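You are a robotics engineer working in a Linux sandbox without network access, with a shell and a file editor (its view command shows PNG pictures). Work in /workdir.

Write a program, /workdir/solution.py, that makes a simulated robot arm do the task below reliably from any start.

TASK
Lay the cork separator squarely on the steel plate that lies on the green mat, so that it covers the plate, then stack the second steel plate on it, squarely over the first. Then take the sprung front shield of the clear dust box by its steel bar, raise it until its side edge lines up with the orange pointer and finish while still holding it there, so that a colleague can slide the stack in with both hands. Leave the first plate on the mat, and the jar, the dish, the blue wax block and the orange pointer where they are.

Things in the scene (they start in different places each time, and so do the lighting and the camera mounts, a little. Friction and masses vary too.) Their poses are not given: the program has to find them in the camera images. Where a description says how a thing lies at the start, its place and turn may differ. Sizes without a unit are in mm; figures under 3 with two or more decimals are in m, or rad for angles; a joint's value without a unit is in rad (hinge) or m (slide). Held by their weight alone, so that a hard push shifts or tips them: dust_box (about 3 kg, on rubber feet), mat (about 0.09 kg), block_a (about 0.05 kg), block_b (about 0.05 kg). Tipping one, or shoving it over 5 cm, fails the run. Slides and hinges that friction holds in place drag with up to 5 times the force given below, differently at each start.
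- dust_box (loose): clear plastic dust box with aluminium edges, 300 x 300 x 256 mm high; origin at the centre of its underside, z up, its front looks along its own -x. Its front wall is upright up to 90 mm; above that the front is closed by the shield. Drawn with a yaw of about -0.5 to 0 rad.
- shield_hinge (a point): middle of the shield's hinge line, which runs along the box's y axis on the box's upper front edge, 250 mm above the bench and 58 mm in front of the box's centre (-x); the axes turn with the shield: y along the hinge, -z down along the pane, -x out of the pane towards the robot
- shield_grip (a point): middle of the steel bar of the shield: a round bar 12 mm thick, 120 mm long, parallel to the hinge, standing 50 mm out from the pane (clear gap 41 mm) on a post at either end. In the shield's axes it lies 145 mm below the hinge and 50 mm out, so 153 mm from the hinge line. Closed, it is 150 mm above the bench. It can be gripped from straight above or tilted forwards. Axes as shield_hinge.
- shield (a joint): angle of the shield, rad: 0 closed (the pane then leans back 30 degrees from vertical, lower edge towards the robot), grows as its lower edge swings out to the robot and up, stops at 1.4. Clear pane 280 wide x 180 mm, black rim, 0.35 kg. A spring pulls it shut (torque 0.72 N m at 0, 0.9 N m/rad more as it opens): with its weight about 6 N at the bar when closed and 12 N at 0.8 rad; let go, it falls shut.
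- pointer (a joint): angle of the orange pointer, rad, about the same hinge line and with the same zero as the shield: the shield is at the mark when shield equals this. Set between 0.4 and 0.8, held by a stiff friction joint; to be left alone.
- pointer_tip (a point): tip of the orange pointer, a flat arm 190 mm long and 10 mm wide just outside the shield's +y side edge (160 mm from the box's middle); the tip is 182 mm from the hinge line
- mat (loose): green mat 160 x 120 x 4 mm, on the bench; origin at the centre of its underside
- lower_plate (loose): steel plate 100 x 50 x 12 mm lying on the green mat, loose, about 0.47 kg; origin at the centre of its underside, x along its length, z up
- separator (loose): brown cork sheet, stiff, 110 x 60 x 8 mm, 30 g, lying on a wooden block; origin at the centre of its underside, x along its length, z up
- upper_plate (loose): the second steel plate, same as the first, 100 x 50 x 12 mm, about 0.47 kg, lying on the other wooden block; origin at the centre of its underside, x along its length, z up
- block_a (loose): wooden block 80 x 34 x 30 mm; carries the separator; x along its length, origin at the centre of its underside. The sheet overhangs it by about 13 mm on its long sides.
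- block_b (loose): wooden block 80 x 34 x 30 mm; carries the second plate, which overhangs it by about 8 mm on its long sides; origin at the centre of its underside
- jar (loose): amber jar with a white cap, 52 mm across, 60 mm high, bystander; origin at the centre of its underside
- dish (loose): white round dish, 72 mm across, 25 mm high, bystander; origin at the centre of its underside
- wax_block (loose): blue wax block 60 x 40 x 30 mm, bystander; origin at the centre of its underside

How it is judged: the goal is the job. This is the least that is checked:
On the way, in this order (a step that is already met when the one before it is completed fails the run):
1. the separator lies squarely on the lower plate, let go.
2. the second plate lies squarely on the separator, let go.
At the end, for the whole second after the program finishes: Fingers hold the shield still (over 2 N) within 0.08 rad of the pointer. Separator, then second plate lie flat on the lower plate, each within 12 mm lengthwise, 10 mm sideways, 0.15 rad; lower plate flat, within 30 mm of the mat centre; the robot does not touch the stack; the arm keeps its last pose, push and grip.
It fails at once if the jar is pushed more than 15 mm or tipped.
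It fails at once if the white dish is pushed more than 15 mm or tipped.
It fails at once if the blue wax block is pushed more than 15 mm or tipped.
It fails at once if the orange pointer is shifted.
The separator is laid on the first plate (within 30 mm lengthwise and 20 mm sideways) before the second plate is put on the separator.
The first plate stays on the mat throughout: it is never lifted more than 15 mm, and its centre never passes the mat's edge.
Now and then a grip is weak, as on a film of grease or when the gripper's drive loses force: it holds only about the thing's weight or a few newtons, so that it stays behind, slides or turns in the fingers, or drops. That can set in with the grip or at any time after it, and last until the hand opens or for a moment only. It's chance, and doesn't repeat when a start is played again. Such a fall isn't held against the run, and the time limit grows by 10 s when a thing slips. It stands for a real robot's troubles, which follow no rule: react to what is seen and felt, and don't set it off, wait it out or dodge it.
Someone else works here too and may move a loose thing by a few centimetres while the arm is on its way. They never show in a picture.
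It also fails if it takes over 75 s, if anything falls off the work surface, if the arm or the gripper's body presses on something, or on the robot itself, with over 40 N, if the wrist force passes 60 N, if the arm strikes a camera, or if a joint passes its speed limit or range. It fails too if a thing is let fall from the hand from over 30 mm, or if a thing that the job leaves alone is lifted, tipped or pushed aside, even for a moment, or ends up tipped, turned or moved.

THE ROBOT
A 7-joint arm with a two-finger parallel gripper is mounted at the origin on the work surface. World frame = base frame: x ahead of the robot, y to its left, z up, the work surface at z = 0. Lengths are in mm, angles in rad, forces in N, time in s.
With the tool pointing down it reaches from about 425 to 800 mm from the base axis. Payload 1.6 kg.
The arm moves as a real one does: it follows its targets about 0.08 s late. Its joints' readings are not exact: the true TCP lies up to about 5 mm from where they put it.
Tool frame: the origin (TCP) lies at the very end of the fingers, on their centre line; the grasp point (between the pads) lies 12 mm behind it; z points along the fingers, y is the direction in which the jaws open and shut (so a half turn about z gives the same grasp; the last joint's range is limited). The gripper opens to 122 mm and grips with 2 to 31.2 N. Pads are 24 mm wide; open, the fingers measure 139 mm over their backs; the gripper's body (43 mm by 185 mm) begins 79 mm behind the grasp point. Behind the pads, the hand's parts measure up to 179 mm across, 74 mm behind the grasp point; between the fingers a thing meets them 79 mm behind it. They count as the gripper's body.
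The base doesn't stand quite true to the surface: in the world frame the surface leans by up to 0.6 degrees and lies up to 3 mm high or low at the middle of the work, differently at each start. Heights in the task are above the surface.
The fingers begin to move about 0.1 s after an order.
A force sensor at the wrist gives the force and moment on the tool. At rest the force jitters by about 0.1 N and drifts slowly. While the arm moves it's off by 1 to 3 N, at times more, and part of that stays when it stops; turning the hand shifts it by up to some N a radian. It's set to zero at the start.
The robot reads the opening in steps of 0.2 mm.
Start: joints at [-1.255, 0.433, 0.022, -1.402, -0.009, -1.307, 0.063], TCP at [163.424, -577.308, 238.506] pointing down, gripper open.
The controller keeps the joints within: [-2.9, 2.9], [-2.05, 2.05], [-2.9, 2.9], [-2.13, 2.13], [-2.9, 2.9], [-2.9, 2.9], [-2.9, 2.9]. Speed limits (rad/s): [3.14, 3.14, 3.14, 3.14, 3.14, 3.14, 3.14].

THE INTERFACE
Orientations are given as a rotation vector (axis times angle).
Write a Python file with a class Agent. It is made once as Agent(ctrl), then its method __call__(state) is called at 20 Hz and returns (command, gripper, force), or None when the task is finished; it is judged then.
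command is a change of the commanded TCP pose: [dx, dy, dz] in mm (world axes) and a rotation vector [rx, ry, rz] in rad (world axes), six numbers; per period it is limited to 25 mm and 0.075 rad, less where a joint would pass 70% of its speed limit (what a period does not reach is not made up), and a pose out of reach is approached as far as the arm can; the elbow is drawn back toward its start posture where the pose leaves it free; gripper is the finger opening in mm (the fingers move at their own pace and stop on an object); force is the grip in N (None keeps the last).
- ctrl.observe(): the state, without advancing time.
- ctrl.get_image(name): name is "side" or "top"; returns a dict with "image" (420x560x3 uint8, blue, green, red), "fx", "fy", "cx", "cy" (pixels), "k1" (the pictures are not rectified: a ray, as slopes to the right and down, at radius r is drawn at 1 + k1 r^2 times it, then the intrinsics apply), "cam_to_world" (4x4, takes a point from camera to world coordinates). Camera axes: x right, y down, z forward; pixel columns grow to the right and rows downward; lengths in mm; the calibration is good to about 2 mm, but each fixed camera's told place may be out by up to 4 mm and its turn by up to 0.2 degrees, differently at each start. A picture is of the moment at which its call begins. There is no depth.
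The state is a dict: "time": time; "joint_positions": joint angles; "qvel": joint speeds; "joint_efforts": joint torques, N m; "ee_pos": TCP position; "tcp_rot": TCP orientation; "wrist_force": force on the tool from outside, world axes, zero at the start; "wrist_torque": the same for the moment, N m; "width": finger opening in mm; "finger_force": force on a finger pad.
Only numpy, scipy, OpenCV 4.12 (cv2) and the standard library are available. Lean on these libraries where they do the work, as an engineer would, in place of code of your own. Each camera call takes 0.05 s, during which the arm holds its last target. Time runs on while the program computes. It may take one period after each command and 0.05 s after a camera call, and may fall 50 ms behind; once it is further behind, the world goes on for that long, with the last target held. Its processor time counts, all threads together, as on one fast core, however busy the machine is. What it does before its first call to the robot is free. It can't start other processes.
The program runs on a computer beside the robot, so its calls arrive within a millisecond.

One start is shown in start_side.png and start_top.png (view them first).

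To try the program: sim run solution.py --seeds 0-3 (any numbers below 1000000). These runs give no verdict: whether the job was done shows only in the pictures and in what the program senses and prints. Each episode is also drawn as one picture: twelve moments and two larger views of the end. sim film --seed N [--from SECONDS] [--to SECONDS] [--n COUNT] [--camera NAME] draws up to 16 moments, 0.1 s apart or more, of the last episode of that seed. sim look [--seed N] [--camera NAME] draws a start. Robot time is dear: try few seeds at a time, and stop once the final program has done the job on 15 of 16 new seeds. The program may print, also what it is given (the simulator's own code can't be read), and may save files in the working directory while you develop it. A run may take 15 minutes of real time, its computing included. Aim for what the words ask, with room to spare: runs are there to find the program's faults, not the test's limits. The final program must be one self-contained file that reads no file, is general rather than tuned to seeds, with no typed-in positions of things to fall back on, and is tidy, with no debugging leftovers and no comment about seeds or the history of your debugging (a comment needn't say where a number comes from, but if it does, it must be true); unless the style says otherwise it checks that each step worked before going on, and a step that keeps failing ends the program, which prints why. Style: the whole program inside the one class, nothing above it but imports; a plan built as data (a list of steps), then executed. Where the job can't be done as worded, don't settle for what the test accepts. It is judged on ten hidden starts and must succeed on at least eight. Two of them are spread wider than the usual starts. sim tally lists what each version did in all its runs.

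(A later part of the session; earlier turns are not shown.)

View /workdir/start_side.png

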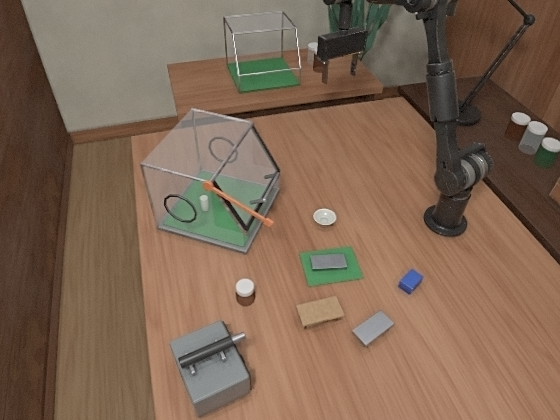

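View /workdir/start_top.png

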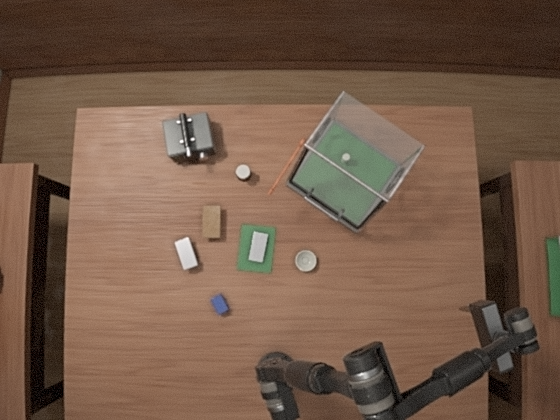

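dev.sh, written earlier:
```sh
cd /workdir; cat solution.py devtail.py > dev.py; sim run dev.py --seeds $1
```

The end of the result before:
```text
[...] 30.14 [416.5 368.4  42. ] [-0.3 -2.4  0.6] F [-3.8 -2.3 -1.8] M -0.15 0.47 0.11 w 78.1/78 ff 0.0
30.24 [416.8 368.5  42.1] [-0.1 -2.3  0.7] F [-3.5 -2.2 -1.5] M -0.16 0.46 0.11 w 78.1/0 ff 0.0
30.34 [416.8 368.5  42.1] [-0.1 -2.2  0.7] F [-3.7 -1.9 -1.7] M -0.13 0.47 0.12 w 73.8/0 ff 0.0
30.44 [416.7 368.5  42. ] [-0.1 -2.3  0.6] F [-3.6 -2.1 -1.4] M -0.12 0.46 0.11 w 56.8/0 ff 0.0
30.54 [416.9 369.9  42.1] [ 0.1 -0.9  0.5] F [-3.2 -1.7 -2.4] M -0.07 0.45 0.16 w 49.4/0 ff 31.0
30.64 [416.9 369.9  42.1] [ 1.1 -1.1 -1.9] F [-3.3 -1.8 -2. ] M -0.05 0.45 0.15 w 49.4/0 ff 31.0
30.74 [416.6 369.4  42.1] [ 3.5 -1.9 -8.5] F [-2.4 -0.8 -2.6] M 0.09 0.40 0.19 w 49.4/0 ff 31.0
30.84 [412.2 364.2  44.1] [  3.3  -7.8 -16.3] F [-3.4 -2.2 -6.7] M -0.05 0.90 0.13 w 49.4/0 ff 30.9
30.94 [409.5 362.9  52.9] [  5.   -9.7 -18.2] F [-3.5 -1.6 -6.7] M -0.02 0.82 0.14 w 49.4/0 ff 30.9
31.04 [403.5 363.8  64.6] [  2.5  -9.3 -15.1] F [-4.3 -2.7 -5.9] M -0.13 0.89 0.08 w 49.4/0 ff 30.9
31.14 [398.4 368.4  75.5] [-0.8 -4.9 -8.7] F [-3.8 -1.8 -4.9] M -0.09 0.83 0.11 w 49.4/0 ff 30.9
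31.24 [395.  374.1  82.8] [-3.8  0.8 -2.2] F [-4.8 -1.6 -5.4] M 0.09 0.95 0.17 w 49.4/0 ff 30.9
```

```bash
cd /workdir && sim run solution.py --seeds 200-207 2>&1
```

```text
seed 200: ran (45.61 s, 1.46 s of it while the program computed)
  peaks (forces smoothed over 0.04 s; joint_speed as a share of its limit): {'wrist_N': 11.15, 'joint_speed': 0.7}
  printed:
    The stack is built and the shield is held at the pointer.
seed 201: ran (38.28 s, 2.62 s of it while the program computed)
  peaks (forces smoothed over 0.04 s; joint_speed as a share of its limit): {'wrist_N': 7.58, 'joint_speed': 0.28}
  printed:
    20.8 s, check separator: cannot see the separator on the stack
    24.9 s, pick separator: cannot see the separator
    28.9 s, pick separator: cannot see the separator
    32.9 s, pick separator: cannot see the separator
    36.9 s, pick separator: cannot see the separator
    Giving up: 'pick separator' failed 4 times.
seed 202: ran (47.23 s, 1.28 s of it while the program computed)
  peaks (forces smoothed over 0.04 s; joint_speed as a share of its limit): {'wrist_N': 10.66, 'joint_speed': 0.56}
  printed:
    The stack is built and the shield is held at the pointer.
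seed 203: ran (44.33 s, 1.27 s of it while the program computed)
  peaks (forces smoothed over 0.04 s; joint_speed as a share of its limit): {'wrist_N': 9.92, 'joint_speed': 0.49}
  printed:
    The stack is built and the shield is held at the pointer.
seed 204: ran (42.29 s, 1.34 s of it while the program computed)
  peaks (forces smoothed over 0.04 s; joint_speed as a share of its limit): {'wrist_N': 8.92, 'joint_speed': 0.5}
  printed:
    The stack is built and the shield is held at the pointer.
seed 205: ran (45.19 s, 1.29 s of it while the program computed)
  peaks (forces smoothed over 0.04 s; joint_speed as a share of its limit): {'wrist_N': 10.28, 'joint_speed': 0.47}
  printed:
    The stack is built and the shield is held at the pointer.
seed 206: ran (41.9 s, 1.3 s of it while the program computed)
  peaks (forces smoothed over 0.04 s; joint_speed as a share of its limit): {'wrist_N': 9.98, 'joint_speed': 0.57}
  printed:
    The stack is built and the shield is held at the pointer.
seed 207: ran (62.28 s, 1.83 s of it while the program computed)
  peaks (forces smoothed over 0.04 s; joint_speed as a share of its limit): {'wrist_N': 11.49, 'joint_speed': 0.52}
  printed:
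    18.0 s, lay separator: the separator slipped out of the fingers
    20.1 s, check separator: the lower plate is not covered
    The stack is built and the shield is held at the pointer.
seed 200 drawn, picture: /workdir/pics/film_76_200.png
seed 201 drawn, picture: /workdir/pics/film_76_201.png
seed 202 drawn, picture: /workdir/pics/film_76_202.png
seed 203 drawn, picture: /workdir/pics/film_76_203.png
seed 204 drawn, picture: /workdir/pics/film_76_204.png
seed 205 drawn, picture: /workdir/pics/film_76_205.png
seed 206 drawn, picture: /workdir/pics/film_76_206.png
seed 207 drawn, picture: /workdir/pics/film_76_207.png
8 run
```

View /workdir/pics/film_76_201.png

View /workdir/pics/film_76_207.png

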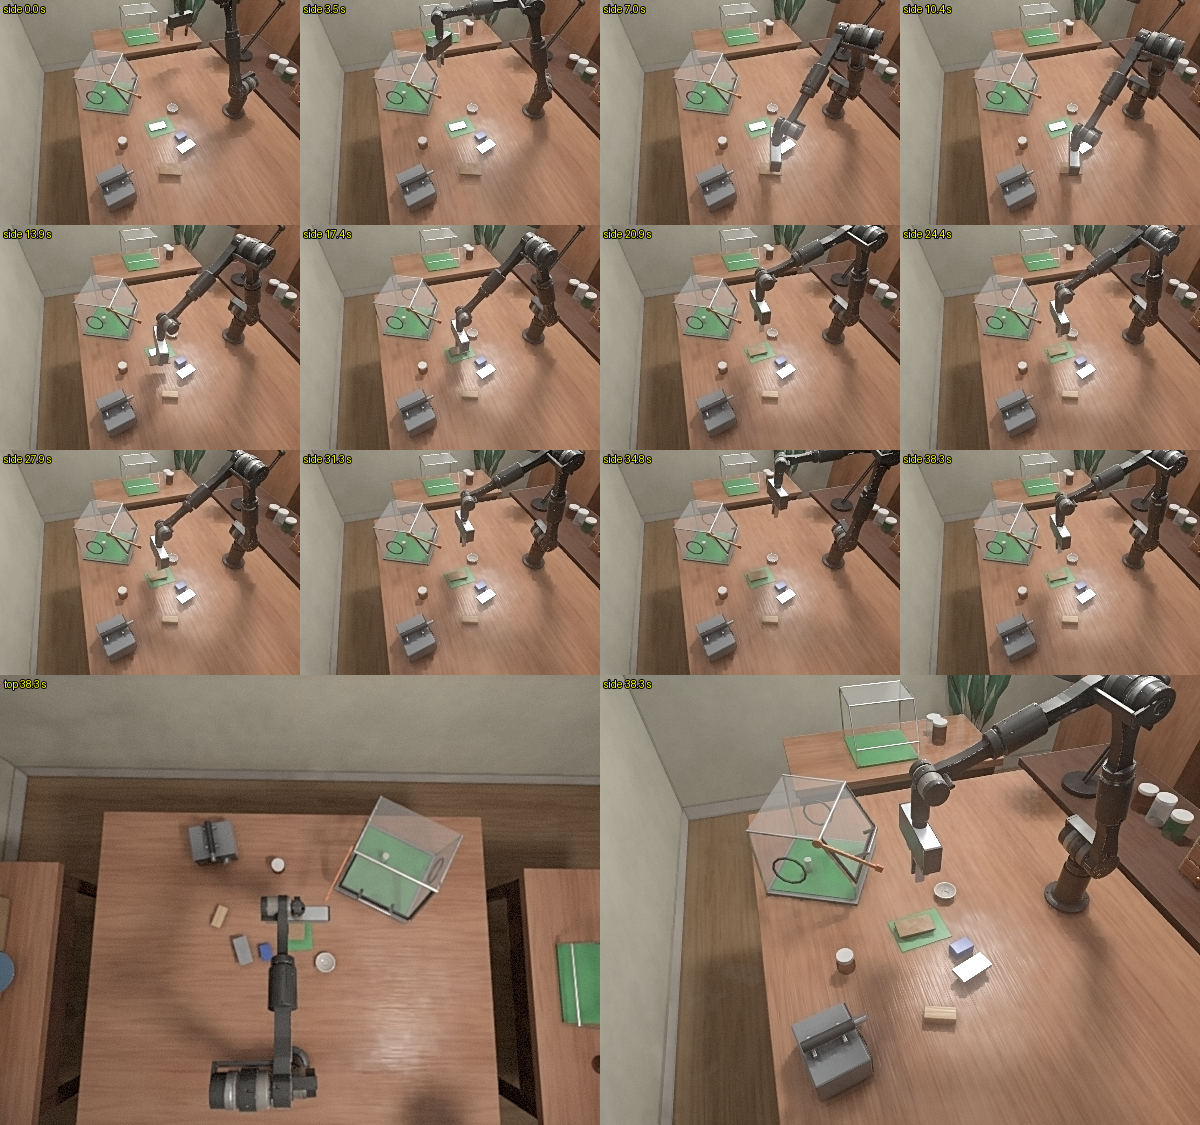

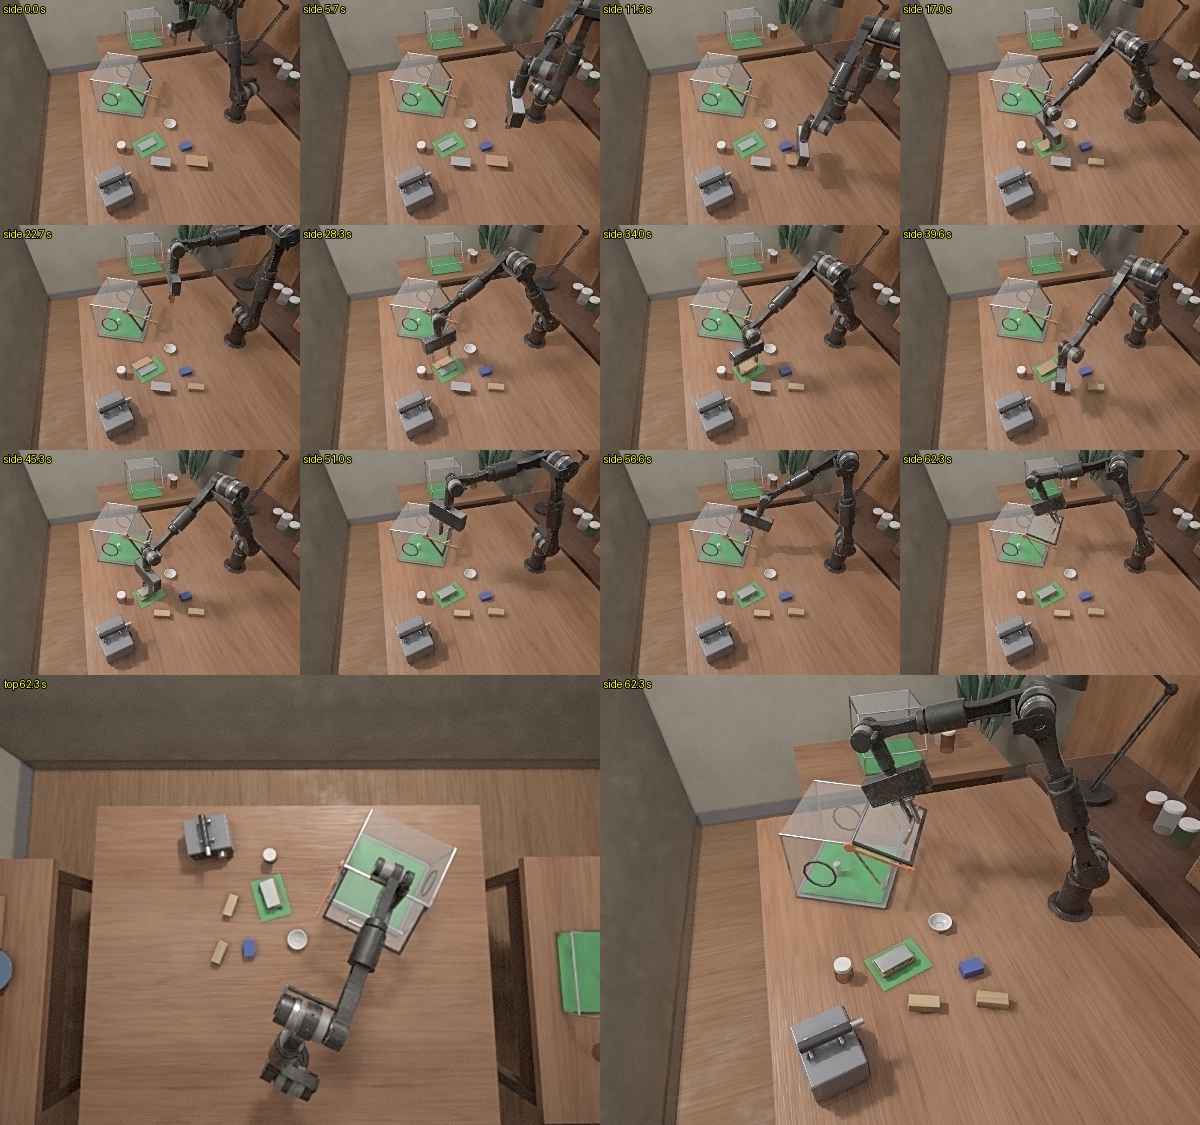

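```bash
cd /workdir && sh dev.sh 201 "" 2>&1 | tail -60; cat rp.py util.py
```

```text
seed 201: ran (38.23 s, 2.52 s of it while the program computed)
  peaks (forces smoothed over 0.04 s; joint_speed as a share of its limit): {'wrist_N': 7.65, 'joint_speed': 0.28}
  printed:
    0.0 >> survey hs [0. 0. 0.]
         0.1 find lower_plate [506.11 -11.45  16.     0.01] d [12.68 -3.13 -0.07] score 1.19 seen 1.00
         0.1 find separator [535.37 280.45  38.    -0.35] d [ 64.87 285.56  -0.43] score 0.83 seen 1.00
         0.1 find upper_plate [411.01 181.86  42.     0.32] d [-66.88 197.08   0.24] score 1.36 seen 1.00
    0.1 >> pick separator hs [0. 0. 0.]
    FAULT None
         6.7 refine separator [534.92 280.51  38.    -0.35   0.     0.  ] d [-0.45 -0.11 -0.  ] score 0.72 seen 0.60
         6.7 find separator [562.25 334.55  38.    -0.39] d [ 6.57 60.05 -0.04] score 0.62 seen 1.00
         9.9 refine separator [529.62 277.76  38.    -0.33   0.     0.  ] d [-4.47 -4.51  0.02] score 0.61 seen 0.60
         9.9 find separator [553.42 318.85  38.    -0.34] d [ 3.7  42.26  0.01] score 0.57 seen 0.75
    12.7 >> lay separator hs [ 0.    0.   -2.54]
         14.6 refine lower_plate [506.23 -11.89  16.     0.02   0.     0.  ] d [ 0.11 -0.44  0.01] score 1.45 seen 0.61
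         16.8 find separator [503.73  -7.01  24.     0.01] d [-2.32  4.47 -0.  ] score 0.76 seen 0.55
         18.7 find separator [506.83 -11.14  24.     0.01] d [ 0.72  0.3  -0.  ] score 0.81 seen 0.45
    19.8 >> check separator hs [-0.06  4.47 -2.54]
         20.8 find separator [507.75 -12.01  24.    -0.  ] d [ 1.63 -0.58 -0.02] score 0.59 seen 1.00
    20.8 s, check separator: cannot see the separator on the stack
    20.8 >> pick separator hs [-0.06  4.47 -2.54]
         22.0 refine separator [506.98 -13.    19.39   0.01  -0.01   0.09] d [-0.11  0.22  0.01] score 0.70 seen 1.00
         23.7 refine separator [507.03 -13.16  19.39   0.02  -0.01   0.09] d [ 0.05 -0.17  0.  ] score 0.63 seen 0.95
         24.8 refine separator [506.86 -13.47  19.39   0.01  -0.01   0.09] d [-0.12 -0.47 -0.  ] score 0.66 seen 1.00
    24.8 s, pick separator: cannot see the separator
    24.8 >> pick separator hs [-0.06  4.47 -2.54]
         26.0 refine separator [507.01 -13.04  18.91   0.01   0.     0.11] d [-0.18  0.09 -0.  ] score 0.71 seen 1.00
         27.7 refine separator [506.93 -13.21  18.91   0.02   0.     0.11] d [-0.08 -0.17  0.01] score 0.64 seen 0.95
         28.8 refine separator [506.85 -13.39  18.91   0.01   0.     0.11] d [-0.16 -0.35 -0.  ] score 0.66 seen 1.00
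    28.8 s, pick separator: cannot see the separator
    28.8 >> pick separator hs [-0.06  4.47 -2.54]
         30.0 refine separator [506.92 -13.2   18.84   0.01   0.01   0.1 ] d [-0.18 -0.08  0.  ] score 0.70 seen 1.00
         31.8 refine separator [507.13 -13.46  18.84   0.01   0.01   0.1 ] d [ 0.2  -0.25  0.  ] score 0.64 seen 0.95
         32.8 refine separator [506.59 -13.35  18.84   0.     0.01   0.1 ] d [-0.34 -0.14 -0.  ] score 0.66 seen 1.00
    32.8 s, pick separator: cannot see the separator
    32.8 >> pick separator hs [-0.06  4.47 -2.54]
         34.1 refine separator [507.22 -13.4   19.19   0.01  -0.01   0.08] d [-0.19 -0.13  0.  ] score 0.70 seen 1.00
         35.8 refine separator [506.99 -13.39  19.19   0.02  -0.01   0.08] d [-0.23  0.02  0.01] score 0.63 seen 0.95
         36.8 refine separator [506.95 -13.54  19.19   0.02  -0.01   0.08] d [-0.28 -0.13  0.01] score 0.65 seen 1.00
    36.8 s, pick separator: cannot see the separator
    Giving up: 'pick separator' failed 4 times.
    log 493_-9
seed 201 drawn, picture: /workdir/pics/film_77_201.png
1 run
import pickle,sys,numpy as np,cv2
np.set_printoptions(precision=2,suppress=True,linewidth=200)
exec(open('solution.py').read())
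def replay(tag):
    L,I,poses,cs,hs=pickle.load(open(f'logs/{tag}.pkl','rb'))
    for k in range(0,len(I),2):
        d={n:x for _,n,x in I[k:k+2]}
        class C:
            def get_image(s,n): return d[n]
        A=Agent(C()); A.state=I[k][0]; A.camera_shift=cs; A.hand_shift=hs; A.poses=dict(poses)
        yield A,A.look(),d
import cv2,pickle,glob,numpy as np
def load(p='data/c*.pkl'): return [pickle.load(open(f,'rb')) for f in sorted(glob.glob(p))]
def proj(c,P):
    T=np.asarray(c['cam_to_world']); q=(np.asarray(P,float)-T[:3,3])@T[:3,:3]; s=q[...,:2]/q[...,2:]
    s=s*(1+c['k1']*(s**2).sum(-1,keepdims=True)); return s*[c['fx'],c['fy']]+[c['cx'],c['cy']]
def ortho(c,z,x0=250,x1=900,y0=-100,y1=550,r=2,im=None):
    X,Y=np.meshgrid(np.arange(x1,x0,-r),np.arange(y1,y0,-r),indexing='ij')
    uv=proj(c,np.stack([X,Y,X*0+z],-1)).astype('f4')
    return cv2.remap(c['image'] if im is None else im,uv,None,cv2.INTER_LINEAR)
```

```bash
cd /workdir && cat > t7.py <<'E'
from rp import *
from util import ortho
rows=[]
for k,(A,V,d) in enumerate(replay('493_-9')):
    t=A.state['time']
    if k in (0,6):
        print(t)
        row=[]
        for v in V:
            n=v['name']; o=lambda im=None:ortho(d[n],30,380,640,-100,360,1.2,im)
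            row+=[o(),cv2.cvtColor(np.uint8(255*o(v['brown']).clip(0,1)),8)]
        rows+= [np.hstack(row[:2]),np.hstack(row[2:])]
        p=np.array([535.37,280.45,38,-.35,0,0]) if k==0 else np.array([507.75,-12.01,24,0,0,0])
        for v in V:
            P=A.footprint(p,90,44)[None]
            print(v['name'],A.refine([v],'separator',p),A.sample(v,'brown',P).mean(),A.sample(v,'colour',P).mean((0,1))/[1,1.5,3])
cv2.imwrite('v.png',np.vstack(rows))
E
python3 t7.py
```

View /workdir/v.png

```text
0.05
top (array([535.89, 280.62,  38.  ,  -0.36,   0.  ,   0.  ]), np.float64(0.9216419219970703), np.float64(1.0)) 1.0 [4.85 0.42 0.03]
side (array([535.39, 280.17,  38.  ,  -0.35,   0.  ,   0.  ]), np.float64(0.7589514078213061), np.float64(1.0)) 0.9784747 [5.09 0.31 0.02]
20.7833
top (array([507.75, -12.01,  24.  ,   0.  ,   0.  ,   0.  ]), 0.0, 0.0) 0.6296188 [4.8  0.28 0.03]
side (array([507.92, -11.9 ,  24.  ,  -0.  ,   0.  ,   0.  ]), np.float64(0.5603055582485426), np.float64(1.0)) 0.97090733 [5.12 0.31 0.03]
```

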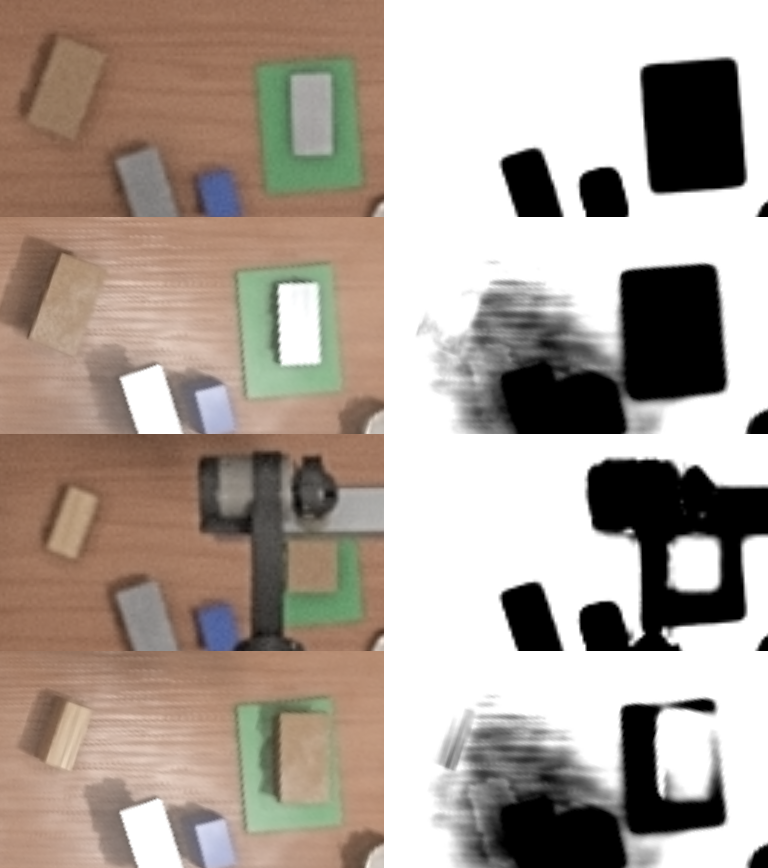

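```bash
cd /workdir && cat > t8.py <<'E'
from rp import *
import glob
src=open('solution.py').read().replace("        return pose, -fit.fun * (match","        self.dbg=(round(-fit.fun,2),round(match/total,2),[np.round(np.linalg.norm(np.diff(grouped(v,'colour',placed(pose))[1:,k],axis=0)[0],axis=1),2) for v,k in zip(views,visible)])\n        return pose, -fit.fun * (match")
exec(src)
for k,(A,V,d) in enumerate(replay('493_-9')):
    t=A.state['time']
    if k in(0,1,2,6,7):
        p=np.array([535.37,280.45,38,-.35,0,0]) if k<3 else np.array([507.75,-12.01,24,0,0,0])
        print(t,A.refine(V,'separator',p),A.dbg)
        if k==1: print(' false',A.refine(V,'separator',np.array([562.25,334.55,38,-.39,0,0])),A.dbg)
        if k==0:
          for v in V:
            print([ (A.sample(v,'colour',A.footprint(np.array([x,y,38,-.35,0,0]),60,30)[None]).mean((0,1))/[1,1.5,3]).round(3) for x,y in ((535,280),(535,380),(620,280),(560,190))])
E
python3 t8.py; ls logs | wc -l
```

```text
15
Traceback (most recent call last):
  File "/workdir/t8.py", line 9, in <module>
    print(t,A.refine(V,'separator',p),A.dbg)
                                      ^^^^^
AttributeError: 'Agent' object has no attribute 'dbg'
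```

```bash
cd /workdir && sed -i 's/^exec(src)/exec(src); import rp; rp.Agent=Agent/' t8.py && python3 t8.py
```

```text
0.05 (array([535.59, 280.4 ,  38.  ,  -0.36,   0.  ,   0.  ]), np.float64(0.834114634332882), np.float64(1.0)) (np.float64(0.88), np.float64(0.97), [array([0.12, 0.14, 0.15, 0.15, 0.18, 0.18, 0.22, 0.17, 0.16, 0.21, 0.2 , 0.21, 0.18, 0.15, 0.26, 0.32, 0.31, 0.34, 0.37, 0.31], dtype=float32), array([0.06, 0.06, 0.06, 0.07, 0.35, 0.09, 0.08, 0.07, 0.06, 0.03, 0.1 , 0.11, 0.07, 0.09, 0.56, 0.55, 0.56, 0.58, 0.61, 0.56], dtype=float32)])
[array([4.85, 0.43, 0.03]), array([ 4.78,  0.51, -0.01]), array([ 4.71,  0.52, -0.01]), array([ 4.79,  0.5 , -0.01])]
[array([5.09, 0.3 , 0.02]), array([ 5.02,  0.37, -0.01]), array([ 4.93,  0.39, -0.01]), array([ 5.17,  0.27, -0.01])]
6.7333 (array([534.98, 280.38,  38.  ,  -0.35,   0.  ,   0.  ]), np.float64(0.7429709024952604), np.float64(0.6)) (np.float64(0.75), np.float64(1.0), [array([0.14, 0.09, 0.11, 0.13, 0.15, 0.21, 0.13, 0.09, 0.12, 0.28], dtype=float32), array([0.36, 0.08, 0.07, 0.08, 0.08, 0.11, 0.53, 0.52], dtype=float32)])
 false (array([563.89, 336.99,  38.  ,  -0.45,   0.  ,   0.  ]), np.float64(0.4784861065092541), np.float64(0.8)) (np.float64(0.48), np.float64(1.0), [array([0.03, 0.04, 0.06, 0.12, 0.19], dtype=float32), array([0.01, 0.08, 0.22, 0.21, 0.05, 0.21, 0.23, 0.34, 0.53, 0.41, 0.01, 0.02, 0.04, 0.02, 0.02, 0.01], dtype=float32)])
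9.9333 (array([530.25, 277.93,  38.  ,  -0.34,   0.  ,   0.  ]), np.float64(0.6507949919708549), np.float64(0.55)) (np.float64(0.66), np.float64(0.99), [array([0.09, 0.11, 0.06, 0.15, 0.17, 0.13, 0.09, 0.12], dtype=float32), array([0.11, 0.08, 0.07, 0.12, 0.12, 0.11, 0.27, 0.33], dtype=float32)])
20.7833 (array([507.81, -11.8 ,  24.  ,  -0.  ,   0.  ,   0.  ]), np.float64(0.5825266061713208), np.float64(1.0)) (np.float64(0.81), np.float64(0.85), [array([0.34, 0.32, 0.35], dtype=float32), array([0.19, 0.22, 0.24, 0.22, 0.37, 0.38, 0.29, 0.21, 0.1 , 0.1 , 0.07, 0.05, 0.03, 0.03, 0.38, 0.51, 0.42, 0.47, 0.46, 0.47], dtype=float32)])
22.0333 (array([507.41, -11.99,  24.  ,  -0.01,   0.  ,   0.  ]), np.float64(0.638653101810059), np.float64(1.0)) (np.float64(0.75), np.float64(0.92), [array([0.28, 0.35, 0.35, 0.32, 0.15, 0.13, 0.17, 0.17, 0.29, 0.35, 0.35, 0.33, 0.35, 0.33, 0.35, 0.4 , 0.39, 0.4 , 0.39, 0.34], dtype=float32), array([0.2 , 0.23, 0.25, 0.21, 0.29, 0.29, 0.25, 0.2 , 0.09, 0.12, 0.15, 0.12, 0.04, 0.03, 0.33, 0.39, 0.28, 0.31, 0.31, 0.33], dtype=float32)])
```

```bash
cd /workdir && cat > t9.py <<'E'
from rp import *
from util import load
import glob,os
D=[{n:d[n][0] for n in('top','side')}|{'st':d['st']} for d in load()]
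seen=set()
for f in sorted(glob.glob('logs/*_*.pkl')):
    A,V,d=next(replay(os.path.basename(f)[:-4])); D.append(d|{'st':A.state})
out=[]
for i,d in enumerate(D):
    class C:
        def get_image(s,n): return d[n]
    A=Agent(C()); A.state=d['st']; A.wait=lambda t:iter(()); list(A.survey()); V=A.look()
    key=tuple((A.poses['mat'][:2]//8))
    if key in seen: continue
    seen.add(key); out.append((d,A.poses,A.camera_shift))
    p=A.poses['separator']; s=''
    for v in V:
        c=A.sample(v,'colour',A.footprint(p,90,44)[None]).reshape(-1,3)/[1,1.5,3]
        G=A.grid((560,200),38,300,4); col=A.sample(v,'colour',G)/[1,1.5,3]; ok=cv2.erode(np.uint8((A.sample(v,'brown',G)>.9)&(np.linalg.norm(G-p[:3],axis=-1)>70)&(G[...,0]<800)),np.ones((7,7)))>0
        h=col[...,2][ok]; w=col[...,1][ok]
        al=v['colour'][::4,::4]/[1,1.5,3]; al=al[al[...,1]>.2]
        s+=' | cork h %.3f±%.3f w %.2f bench h %.3f±%.3f (img %.3f) w %.2f sc %.2f'%(c[:,2].mean(),c[:,2].std(),c[:,1].mean(),np.median(h),h.std(),np.median(al[:,2]),np.median(w),A.refine([v],'separator',p)[1])
    print(i,s)
pickle.dump(out,open('data/starts.pk','wb'))
E
python3 t9.py
```

```text
0  | cork h 0.024±0.002 w 0.40 bench h -0.001±0.004 (img 0.004) w 0.47 sc 0.88 | cork h 0.018±0.002 w 0.42 bench h -0.003±0.004 (img -0.001) w 0.53 sc 1.36
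1  | cork h 0.031±0.003 w 0.42 bench h -0.007±0.003 (img -0.004) w 0.47 sc 1.25 | cork h 0.023±0.002 w 0.42 bench h -0.017±0.004 (img -0.014) w 0.49 sc 1.60
2  | cork h 0.030±0.002 w 0.43 bench h 0.002±0.005 (img 0.005) w 0.46 sc 1.06 | cork h 0.020±0.003 w 0.42 bench h -0.010±0.006 (img -0.006) w 0.45 sc 1.08
3  | cork h 0.022±0.003 w 0.42 bench h 0.008±0.007 (img 0.016) w 0.46 sc 1.13 | cork h 0.024±0.001 w 0.46 bench h 0.018±0.003 (img 0.020) w 0.54 sc 1.11
4  | cork h 0.034±0.003 w 0.39 bench h 0.007±0.006 (img 0.011) w 0.41 sc 1.21 | cork h 0.030±0.001 w 0.41 bench h 0.003±0.004 (img 0.006) w 0.45 sc 1.68
5  | cork h 0.016±0.002 w 0.41 bench h 0.005±0.005 (img 0.013) w 0.41 sc 0.97 | cork h 0.014±0.001 w 0.41 bench h 0.009±0.005 (img 0.015) w 0.45 sc 1.20
6  | cork h 0.045±0.003 w 0.42 bench h 0.019±0.004 (img 0.020) w 0.48 sc 0.99 | cork h 0.042±0.005 w 0.42 bench h 0.012±0.007 (img 0.015) w 0.48 sc 1.33
7  | cork h 0.018±0.002 w 0.37 bench h -0.009±0.004 (img -0.004) w 0.41 sc 1.03 | cork h 0.030±0.002 w 0.39 bench h 0.003±0.004 (img 0.008) w 0.45 sc 1.49
8  | cork h 0.032±0.003 w 0.42 bench h 0.005±0.005 (img 0.011) w 0.45 sc 1.25 | cork h 0.030±0.002 w 0.42 bench h 0.008±0.005 (img 0.013) w 0.47 sc 1.31
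9  | cork h 0.046±0.003 w 0.41 bench h 0.004±0.004 (img 0.006) w 0.46 sc 1.28 | cork h 0.033±0.003 w 0.42 bench h -0.017±0.005 (img -0.011) w 0.39 sc 1.08
10  | cork h 0.008±0.002 w 0.43 bench h 0.001±0.004 (img 0.004) w 0.49 sc 1.37 | cork h 0.008±0.002 w 0.44 bench h -0.002±0.006 (img 0.004) w 0.48 sc 1.67
12  | cork h 0.036±0.003 w 0.42 bench h 0.018±0.006 (img 0.019) w 0.52 sc 1.09 | cork h 0.024±0.003 w 0.41 bench h -0.001±0.007 (img 0.006) w 0.45 sc 1.04
13  | cork h 0.032±0.004 w 0.40 bench h -0.003±0.005 (img 0.002) w 0.40 sc 0.84 | cork h 0.035±0.002 w 0.43 bench h -0.001±0.005 (img 0.004) w 0.48 sc 1.37
14  | cork h 0.032±0.003 w 0.42 bench h -0.001±0.005 (img 0.005) w 0.42 sc 1.06 | cork h 0.037±0.002 w 0.45 bench h -0.000±0.005 (img 0.007) w 0.46 sc 1.55
15  | cork h 0.021±0.002 w 0.43 bench h 0.000±0.005 (img 0.004) w 0.45 sc 1.04 | cork h 0.026±0.003 w 0.44 bench h 0.002±0.007 (img 0.009) w 0.46 sc 1.25
16  | cork h 0.019±0.003 w 0.42 bench h -0.000±0.004 (img 0.001) w 0.52 sc 1.06 | cork h 0.014±0.005 w 0.41 bench h -0.008±0.007 (img -0.003) w 0.50 sc 1.40
17  | cork h 0.017±0.002 w 0.39 bench h 0.002±0.006 (img 0.007) w 0.39 sc 1.07 | cork h 0.016±0.001 w 0.40 bench h -0.000±0.006 (img 0.007) w 0.42 sc 1.47
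18  | cork h 0.035±0.003 w 0.41 bench h 0.002±0.005 (img 0.007) w 0.48 sc 0.78 | cork h 0.040±0.004 w 0.43 bench h 0.001±0.007 (img 0.011) w 0.47 sc 1.04
19  | cork h 0.025±0.002 w 0.42 bench h 0.012±0.005 (img 0.014) w 0.46 sc 0.98 | cork h 0.022±0.002 w 0.43 bench h 0.007±0.006 (img 0.008) w 0.47 sc 1.16
20  | cork h 0.008±0.002 w 0.43 bench h -0.017±0.004 (img -0.013) w 0.45 sc 1.24 | cork h 0.014±0.003 w 0.43 bench h -0.018±0.005 (img -0.011) w 0.38 sc 0.94
21  | cork h 0.023±0.003 w 0.42 bench h -0.002±0.004 (img 0.004) w 0.43 sc 0.88 | cork h 0.032±0.002 w 0.44 bench h 0.011±0.005 (img 0.016) w 0.51 sc 1.50
22  | cork h 0.053±0.004 w 0.40 bench h 0.008±0.005 (img 0.014) w 0.42 sc 1.11 | cork h 0.047±0.004 w 0.41 bench h -0.000±0.006 (img 0.007) w 0.46 sc 1.38
23  | cork h 0.026±0.003 w 0.42 bench h -0.020±0.004 (img -0.014) w 0.42 sc 0.91 | cork h 0.033±0.002 w 0.44 bench h -0.009±0.004 (img -0.005) w 0.49 sc 1.34
27  | cork h 0.047±0.004 w 0.42 bench h 0.004±0.004 (img 0.006) w 0.46 sc 1.21 | cork h 0.033±0.003 w 0.42 bench h -0.018±0.005 (img -0.011) w 0.38 sc 1.11
29  | cork h 0.029±0.002 w 0.42 bench h -0.015±0.003 (img -0.014) w 0.51 sc 0.92 | cork h 0.020±0.005 w 0.31 bench h -0.012±0.004 (img -0.006) w 0.41 sc 0.76
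35  | cork h 0.022±0.002 w 0.42 bench h 0.016±0.005 (img 0.015) w 0.53 sc 1.12 | cork h 0.018±0.003 w 0.40 bench h 0.017±0.007 (img 0.018) w 0.52 sc 1.29
```

```bash
cd /workdir && cat > t10.py <<'E'
from rp import *
import glob,os
cases=[]
for d,poses,cs in pickle.load(open('data/starts.pk','rb')):
    for n in ('separator','upper_plate','lower_plate'): cases.append((d,d['st'],cs,np.zeros(3),n,poses[n],'start'))
for f in sorted(glob.glob('logs/*_*.pkl')):
    tag=os.path.basename(f)[:-4]; L=pickle.load(open(f,'rb'))[0]; T=np.array([l[0]['time'] for l in L]); order=[]
    for l in L:
        if not order or order[-1]!=l[2]: order.append(l[2])
    for k,(A,V,d) in enumerate(replay(tag)):
        if k==0:
            class C:
                def get_image(s,n): return d[n]
            B=Agent(C()); B.state=A.state; B.wait=lambda t:iter(()); list(B.survey()); P=B.poses; last=0; continue
        j=np.searchsorted(T,A.state['time']-1e-6); step=L[j][2]; hist=[]
        for l in L[:j+1]:
            if not hist or hist[-1]!=l[2]: hist.append(l[2])
        if len(set(hist))!=len(hist) or len(hist)>7: break
        c={'pick separator':('separator',P['separator']),'check separator':('separator',B.goal('separator')),'pick plate':('upper_plate',P['upper_plate']),'check plate':('upper_plate',B.goal('upper_plate'))}.get(step)
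        if c:
            p,s,_=A.find(V,c[0],c[1],c[1][2],12,1)
            if s>.5 and abs(A.offset(p,c[1])[2])<.15: cases.append((d,A.state,A.camera_shift,A.hand_shift,c[0],p,tag+step))
pickle.dump(cases,open('data/cases.pk','wb')); print(len(cases))
E
python3 t10.py
cat > t11.py <<'E'
import pickle,sys,numpy as np
from multiprocessing import Pool
np.set_printoptions(precision=2,suppress=True,linewidth=200)
cases=pickle.load(open('data/cases.pk','rb')); S=open('solution.py').read()
def run(reps):
    s=S
    for a,b in reps:
        assert a in s,a; s=s.replace(a,b)
    g={}; exec(s,g); g['cv2'].setNumThreads(1); R=[]
    for d,st,cs,hs,n,p,tag in cases:
        class C:
            def get_image(s,n): return d[n]
        A=g['Agent'](C()); A.state=st; A.camera_shift=cs; A.hand_shift=hs; V=A.look()
        q,t,_=A.refine(V,n,p)
        fs=[A.refine(V,n,c) for c in A.candidates(V,n,p,p[2],90,6,A.ALL_YAWS)]
        f=max([s for c,s,_ in fs if np.linalg.norm(c[:2]-p[:2])>22 and (n=='separator' or np.linalg.norm(c[:2]-p[:2])<70)],default=0)
        R.append((n=='separator',t,f,np.linalg.norm(q[:2]-p[:2])))
    R=np.array(R); o=str([b for a,b in reps])
    for c in (1,0):
        r=R[R[:,0]==c]; o+='\n   true low %s med %.2f false high %s ratio %s move %.1f/%.1f'%(np.sort(r[:,1])[:6],np.median(r[:,1]),np.sort(r[:,2])[-5:],np.sort(r[:,2]/r[:,1])[-5:],r[:,3].mean(),r[:,3].max())
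    return o
if __name__=='__main__':
    exec(open('variants.py').read())
    for o in Pool(4).imap(run,VAR): print(o,flush=True)
E
cat > variants.py <<'E'
H=lambda w:('3 * hue]','%g * hue]'%w)
O=lambda *o:('(-8, -2.5, 2.5)',str(o))
K=lambda a,b,c:('np.log1p(edge / 0.08) - 0.6 * np.log1p(uneven / 0.08)','np.log1p(edge / %g) - %g * np.log1p(uneven / %g)'%(a,b,c))
VAR=[[],[H(6)],[O(-10,-4,4)],[H(6),O(-10,-4,4)],[H(6),O(-12,-5,3)],[K(.04,.6,.08)],[H(6),K(.04,.6,.08),O(-10,-4,4)],[H(9),O(-10,-4,4)]]
E
nproc; time python3 t11.py
```

```text
149
4
[]
   true low [0.63 0.74 0.83 0.87 0.87 0.92] med 1.15 false high [0.87 0.95 1.04 1.05 1.07] ratio [0.77 0.77 0.83 0.86 1.1 ] move 0.2/0.7
   true low [0.96 1.   1.01 1.03 1.04 1.07] med 1.26 false high [0.49 0.53 0.56 0.6  0.61] ratio [0.37 0.38 0.42 0.44 0.46] move 0.2/2.6
['6 * hue]']
   true low [0.63 0.75 0.83 0.86 0.86 0.91] med 1.11 false high [0.9  0.92 1.02 1.03 1.06] ratio [0.81 0.82 0.86 0.88 1.09] move 0.2/0.7
   true low [1.   1.01 1.03 1.06 1.09 1.1 ] med 1.34 false high [0.47 0.49 0.54 0.56 0.61] ratio [0.35 0.37 0.38 0.42 0.46] move 0.2/2.6
['(-10, -4, 4)']
   true low [0.94 1.04 1.09 1.13 1.13 1.16] med 1.43 false high [1.21 1.22 1.22 1.31 1.36] ratio [0.79 0.86 0.91 0.99 1.03] move 0.6/1.4
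   true low [1.36 1.37 1.42 1.45 1.45 1.49] med 1.69 false high [0.66 0.82 0.84 0.93 1.22] ratio [0.39 0.5  0.55 0.57 0.67] move 0.4/2.4
['6 * hue]', '(-10, -4, 4)']
   true low [0.96 1.07 1.07 1.13 1.13 1.14] med 1.40 false high [1.19 1.2  1.26 1.3  1.34] ratio [0.89 0.91 0.93 0.93 0.97] move 0.6/1.4
   true low [1.37 1.44 1.45 1.5  1.5  1.5 ] med 1.77 false high [0.66 0.68 0.82 0.84 1.22] ratio [0.37 0.39 0.5  0.57 0.67] move 0.4/2.5
['6 * hue]', '(-12, -5, 3)']
   true low [0.96 1.05 1.08 1.11 1.11 1.13] med 1.37 false high [1.15 1.18 1.25 1.25 2.46] ratio [0.91 0.93 0.97 1.02 1.47] move 0.7/1.5
   true low [1.36 1.43 1.47 1.49 1.53 1.53] med 1.79 false high [0.71 0.79 0.96 1.04 1.19] ratio [0.37 0.55 0.58 0.61 0.65] move 0.6/2.3
['np.log1p(edge / 0.04) - 0.6 * np.log1p(uneven / 0.08)']
   true low [1.09 1.23 1.31 1.36 1.38 1.42] med 1.70 false high [1.35 1.39 1.5  1.5  1.59] ratio [0.79 0.8  0.83 0.89 1.06] move 0.2/1.0
   true low [1.52 1.56 1.59 1.6  1.62 1.65] med 1.85 false high [0.73 0.79 0.84 1.05 1.33] ratio [0.4  0.42 0.43 0.53 0.69] move 0.2/3.1
['6 * hue]', 'np.log1p(edge / 0.04) - 0.6 * np.log1p(uneven / 0.08)', '(-10, -4, 4)']
   true low [1.49 1.6  1.61 1.66 1.67 1.67] med 2.00 false high [1.66 1.69 1.85 1.85 1.86] ratio [0.88 0.9  0.93 0.96 0.97] move 0.6/1.4
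   true low [1.98 2.05 2.06 2.11 2.12 2.12] med 2.40 false high [0.93 1.03 1.19 1.21 1.69] ratio [0.4  0.41 0.51 0.59 0.69] move 0.5/2.6
['9 * hue]', '(-10, -4, 4)']
   true low [1.01 1.07 1.11 1.11 1.12 1.13] med 1.38 false high [1.22 1.29 1.29 1.3  1.31] ratio [0.9  0.93 0.95 0.97 0.97] move 0.7/1.7
   true low [1.37 1.44 1.44 1.49 1.5  1.5 ] med 1.79 false high [0.75 0.79 0.83 0.85 1.22] ratio [0.39 0.39 0.5  0.59 0.67] move 0.5/2.5

real	0m26.251s
user	1m42.989s
sys	0m0.473s
```

```bash
cd /workdir && cat > variants.py <<'E'
H=lambda w:('3 * hue]','%g * hue]'%w)
O=lambda *o:('(-8, -2.5, 2.5)',str(o))
def U(a,b,k=.08): return ('0.6 * np.log1p(uneven / 0.08)','%g * np.log1p(uneven / 0.08) - %g * np.log1p(np.linalg.norm(deep - deep.sum(0) / max(len(deep), 1), axis=1) / %g)'%(a,b,k))
VAR=[[U(.6,.6)],[U(.3,.6)],[U(.3,1)],[H(6),U(.3,1)],[H(6),U(.3,1),O(-9,-3,3)],[H(6),U(0,1)],[H(6),U(.3,1,.04)],[H(6),U(.3,1.5),O(-10,-3,3)]]
E
python3 t11.py
```

```text
['0.6 * np.log1p(uneven / 0.08) - 0.6 * np.log1p(np.linalg.norm(deep - deep.sum(0) / max(len(deep), 1), axis=1) / 0.08)']
   true low [0.22 0.44 0.53 0.6  0.63 0.63] med 0.99 false high [0.5  0.54 0.54 0.58 2.25] ratio [0.5  0.71 0.92 2.15 2.41] move 0.2/1.5
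   true low [0.55 0.66 0.69 0.69 0.73 0.75] med 0.98 false high [0.02 0.04 0.06 0.07 0.14] ratio [0.02 0.03 0.06 0.06 0.15] move 0.3/3.7
['0.3 * np.log1p(uneven / 0.08) - 0.6 * np.log1p(np.linalg.norm(deep - deep.sum(0) / max(len(deep), 1), axis=1) / 0.08)']
   true low [0.37 0.54 0.69 0.76 0.77 0.8 ] med 1.13 false high [0.67 0.68 0.69 0.72 0.75] ratio [0.59 0.62 0.89 0.9  1.81] move 0.2/1.2
   true low [0.86 0.97 1.04 1.06 1.07 1.07] med 1.30 false high [0.07 0.08 0.08 0.09 0.12] ratio [0.05 0.06 0.06 0.08 0.09] move 0.4/3.6
['0.3 * np.log1p(uneven / 0.08) - 1 * np.log1p(np.linalg.norm(deep - deep.sum(0) / max(len(deep), 1), axis=1) / 0.08)']
   true low [0.09 0.25 0.51 0.55 0.57 0.6 ] med 1.02 false high [0.42 0.43 0.53 0.56 0.72] ratio [0.49 0.8  0.83 0.93 5.91] move 0.3/1.7
   true low [0.55 0.57 0.72 0.82 0.84 0.84] med 1.13 false high [0. 0. 0. 0. 0.] ratio [0. 0. 0. 0. 0.] move 0.4/3.7
['6 * hue]', '0.3 * np.log1p(uneven / 0.08) - 1 * np.log1p(np.linalg.norm(deep - deep.sum(0) / max(len(deep), 1), axis=1) / 0.08)']
   true low [0.1  0.24 0.53 0.53 0.56 0.59] med 0.98 false high [0.37 0.43 0.46 0.52 2.24] ratio [0.77 0.78 0.88 2.57 4.96] move 0.3/1.5
   true low [0.54 0.58 0.72 0.81 0.86 0.86] med 1.19 false high [0.  0.  0.  0.  0.8] ratio [0.   0.   0.   0.   0.88] move 0.5/3.7
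['6 * hue]', '0.3 * np.log1p(uneven / 0.08) - 1 * np.log1p(np.linalg.norm(deep - deep.sum(0) / max(len(deep), 1), axis=1) / 0.08)', '(-9, -3, 3)']
   true low [0.18 0.34 0.63 0.64 0.67 0.7 ] med 1.08 false high [0.42 0.49 0.61 0.62 2.31] ratio [0.4  0.81 0.95 2.39 3.43] move 0.4/1.7
   true low [0.7  0.72 0.94 0.96 0.97 0.98] med 1.33 false high [0.   0.   0.   0.   0.04] ratio [0.   0.   0.   0.   0.02] move 0.5/3.7
['6 * hue]', '0 * np.log1p(uneven / 0.08) - 1 * np.log1p(np.linalg.norm(deep - deep.sum(0) / max(len(deep), 1), axis=1) / 0.08)']
   true low [0.3  0.36 0.68 0.73 0.77 0.77] med 1.17 false high [0.61 0.65 0.69 0.72 1.06] ratio [0.79 0.98 1.06 1.09 2.33] move 0.5/1.5
   true low [0.87 0.89 1.05 1.13 1.17 1.18] med 1.53 false high [0.   0.   0.04 0.06 1.24] ratio [0.   0.   0.03 0.04 0.98] move 0.7/3.8
['6 * hue]', '0.3 * np.log1p(uneven / 0.08) - 1 * np.log1p(np.linalg.norm(deep - deep.sum(0) / max(len(deep), 1), axis=1) / 0.04)']
   true low [-0.29 -0.09  0.21  0.23  0.26  0.32] med 0.78 false high [0.11 0.12 0.29 0.48 1.98] ratio [0.46 0.47 0.56 1.69 4.13] move 0.4/1.8
   true low [0.14 0.15 0.31 0.46 0.49 0.53] med 0.86 false high [0.   0.   0.   0.   0.51] ratio [0.   0.   0.   0.   0.95] move 0.6/4.0
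['6 * hue]', '0.3 * np.log1p(uneven / 0.08) - 1.5 * np.log1p(np.linalg.norm(deep - deep.sum(0) / max(len(deep), 1), axis=1) / 0.08)', '(-10, -3, 3)']
   true low [-0.12 -0.03  0.29  0.35  0.42  0.5 ] med 0.95 false high [0.32 0.35 0.47 0.51 0.52] ratio [0.33 0.67 0.86 0.9  1.21] move 0.5/2.4
   true low [0.23 0.34 0.62 0.65 0.66 0.66] med 1.05 false high [0. 0. 0. 0. 0.] ratio [0. 0. 0. 0. 0.] move 0.5/3.8
```

```bash
cd /workdir && cat > t12.py <<'E'
from rp import *
cases=pickle.load(open('data/cases.pk','rb'))
for d,st,cs,hs,n,p,tag in cases:
    if n!='separator': continue
    class C:
        def get_image(s,n): return d[n]
    A=Agent(C()); A.state=st; A.camera_shift=cs; A.hand_shift=hs; V=A.look()
    q,t,se=A.refine(V,n,p)
    fs=[A.refine(V,n,c) for c in A.candidates(V,n,p if tag!='start' else np.array([550,50.]),p[2],90 if tag!='start' else 520,8,A.ALL_YAWS)]
    rank=[i for i,f in enumerate(fs) if np.linalg.norm(f[0][:2]-p[:2])<5]
    c,f,s2=max([f for f in fs if np.linalg.norm(f[0][:2]-p[:2])>22],key=lambda f:f[1]*f[2]**.5)
    if f/t>.6 or t<.9 or rank[:1]!=[0]: print(tag,'%.1f'%st['time'],'true %.2f (%.2f) false %.2f (%.2f)'%(t,se,f,s2),A.offset(c,p),rank)
E
python3 t12.py
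```

```text
start 0.0 true 0.87 (1.00) false 0.65 (1.00) [ 7.88 61.41  0.01] [0]
start 0.1 true 0.83 (1.00) false 0.46 (1.00) [390.63 208.83  -1.2 ] [0]
start 0.1 true 1.20 (1.00) false 0.80 (1.00) [32.33  0.01  0.  ] [0]
434_174pick separator 6.5 true 1.13 (0.60) false 0.87 (0.50) [ 26.58 -24.36  -1.55] [0]
438_168pick separator 9.2 true 1.40 (0.70) false 1.05 (0.60) [ 24.69 -24.82   1.56] [0, 6]
438_168pick separator 16.9 true 1.38 (0.75) false 1.07 (0.55) [25.78  8.17  1.5 ] [0, 7]
474_71pick separator 6.3 true 1.17 (0.70) false 0.79 (0.70) [ 24.63 -24.77  -1.56] [0]
474_71pick separator 8.6 true 1.09 (0.50) false 0.79 (0.55) [ 24.85 -25.16   1.57] [0, 7]
480_44pick separator 11.5 true 0.98 (0.65) false 0.66 (0.60) [-25.68  25.97  -1.53] [0]
490_150pick separator 7.4 true 1.32 (0.50) false 0.85 (0.75) [-27.29   0.11   0.02] [0, 4]
493_-9pick separator 6.7 true 0.74 (0.60) false 0.51 (0.85) [ 6.83 60.99 -0.06] [0]
493_-9pick separator 9.9 true 0.63 (0.60) false 0.70 (0.45) [-18.28  20.1    1.45] [3]
508_198pick separator 7.1 true 0.98 (0.95) false 0.97 (0.95) [84.47 38.72  0.82] [0]
508_198pick separator 10.8 true 1.15 (0.95) false 0.81 (0.80) [62.73 67.58  0.83] [0]
514_157pick separator 7.3 true 0.92 (0.65) false 0.63 (0.45) [  0.29 -54.74  -0.39] [0]
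514_157pick separator 10.3 true 0.87 (0.55) false 0.55 (0.60) [26.23 -0.07 -0.04] [5]
573_65pick separator 5.7 true 1.09 (0.90) false 0.66 (1.00) [24.39 24.73  1.57] [0]
573_65pick separator 8.8 true 1.02 (0.65) false 0.70 (0.75) [24.89 25.01  1.56] [0, 3]
592_64pick separator 8.0 true 1.18 (0.75) false 0.83 (1.00) [33.01  0.28  0.  ] [0]
592_64pick separator 12.5 true 1.09 (0.55) false 0.74 (0.90) [39.34  0.02 -0.01] [1]
615_84pick separator 8.3 true 1.50 (0.75) false 0.95 (1.00) [25.97 24.93  1.53] [0]
615_84pick separator 12.1 true 1.52 (0.65) false 1.04 (0.90) [26.48 24.94  1.51] [0]
665_70pick separator 7.0 true 1.30 (0.95) false 0.80 (0.80) [-32.31   1.28  -0.03] [0]
```

```bash
cd /workdir && cat > t13.py <<'E'
from rp import *
R={}
for d,st,cs,hs,n,p,tag in pickle.load(open('data/cases.pk','rb')):
    class C:
        def get_image(s,n): return d[n]
    A=Agent(C()); A.state=st; A.camera_shift=cs; A.hand_shift=hs; V=A.look()
    for v in V:
        im=cv2.GaussianBlur(d[v['name']]['image'].astype('f4'),(0,0),.6); e=im[...,2]**2-im[...,0]**2
        v['e']=e/np.median(e[v['brown']>.9]); P=A.footprint(p,84,36)[None]; k=A.sample(v,'clear',P)>.9
        if k.sum()>40: R.setdefault(n=='separator',[]).append((np.median(A.sample(v,'e',P)[k]),A.sample(v,'brown',P)[k].mean()))
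        if tag=='start' and n=='separator' and abs(p[0]-535.4)<1 and v['name']=='side': print('glare',[(A.sample(v,'e',Q).mean(),A.sample(v,'brown',Q).mean()) for Q in [A.grid((x,y),0,12,4) for x,y in ((480,110),(520,130),(500,170))]])
for c,r in R.items():
    r=np.array(r); print(c,np.sort(r[:,0])[:8],np.sort(r[:,0])[-8:],np.sort(r[:,1])[:5],np.sort(r[:,1])[-5:])
E
python3 t13.py
```

```text
glare [(np.float32(1.5597467), np.float32(1.0)), (np.float32(1.5371813), np.float32(1.0)), (np.float32(1.418839), np.float32(1.0))]
glare [(np.float32(0.979846), np.float32(0.44348085)), (np.float32(1.0323573), np.float32(0.7380926)), (np.float32(0.91404104), np.float32(0.3393059))]
True [0.74 0.83 0.86 0.95 0.96 0.96 0.98 1.01] [2.08 2.14 2.27 2.28 2.36 2.4  2.42 2.44] [0.98 0.99 0.99 1.   1.  ] [1. 1. 1. 1. 1.]
False [-0.32 -0.32 -0.28 -0.22 -0.22 -0.2  -0.19 -0.19] [0.26 0.26 0.29 0.29 0.3  0.31 0.31 0.32] [0. 0. 0. 0. 0.] [0.   0.   0.   0.   0.02]
```

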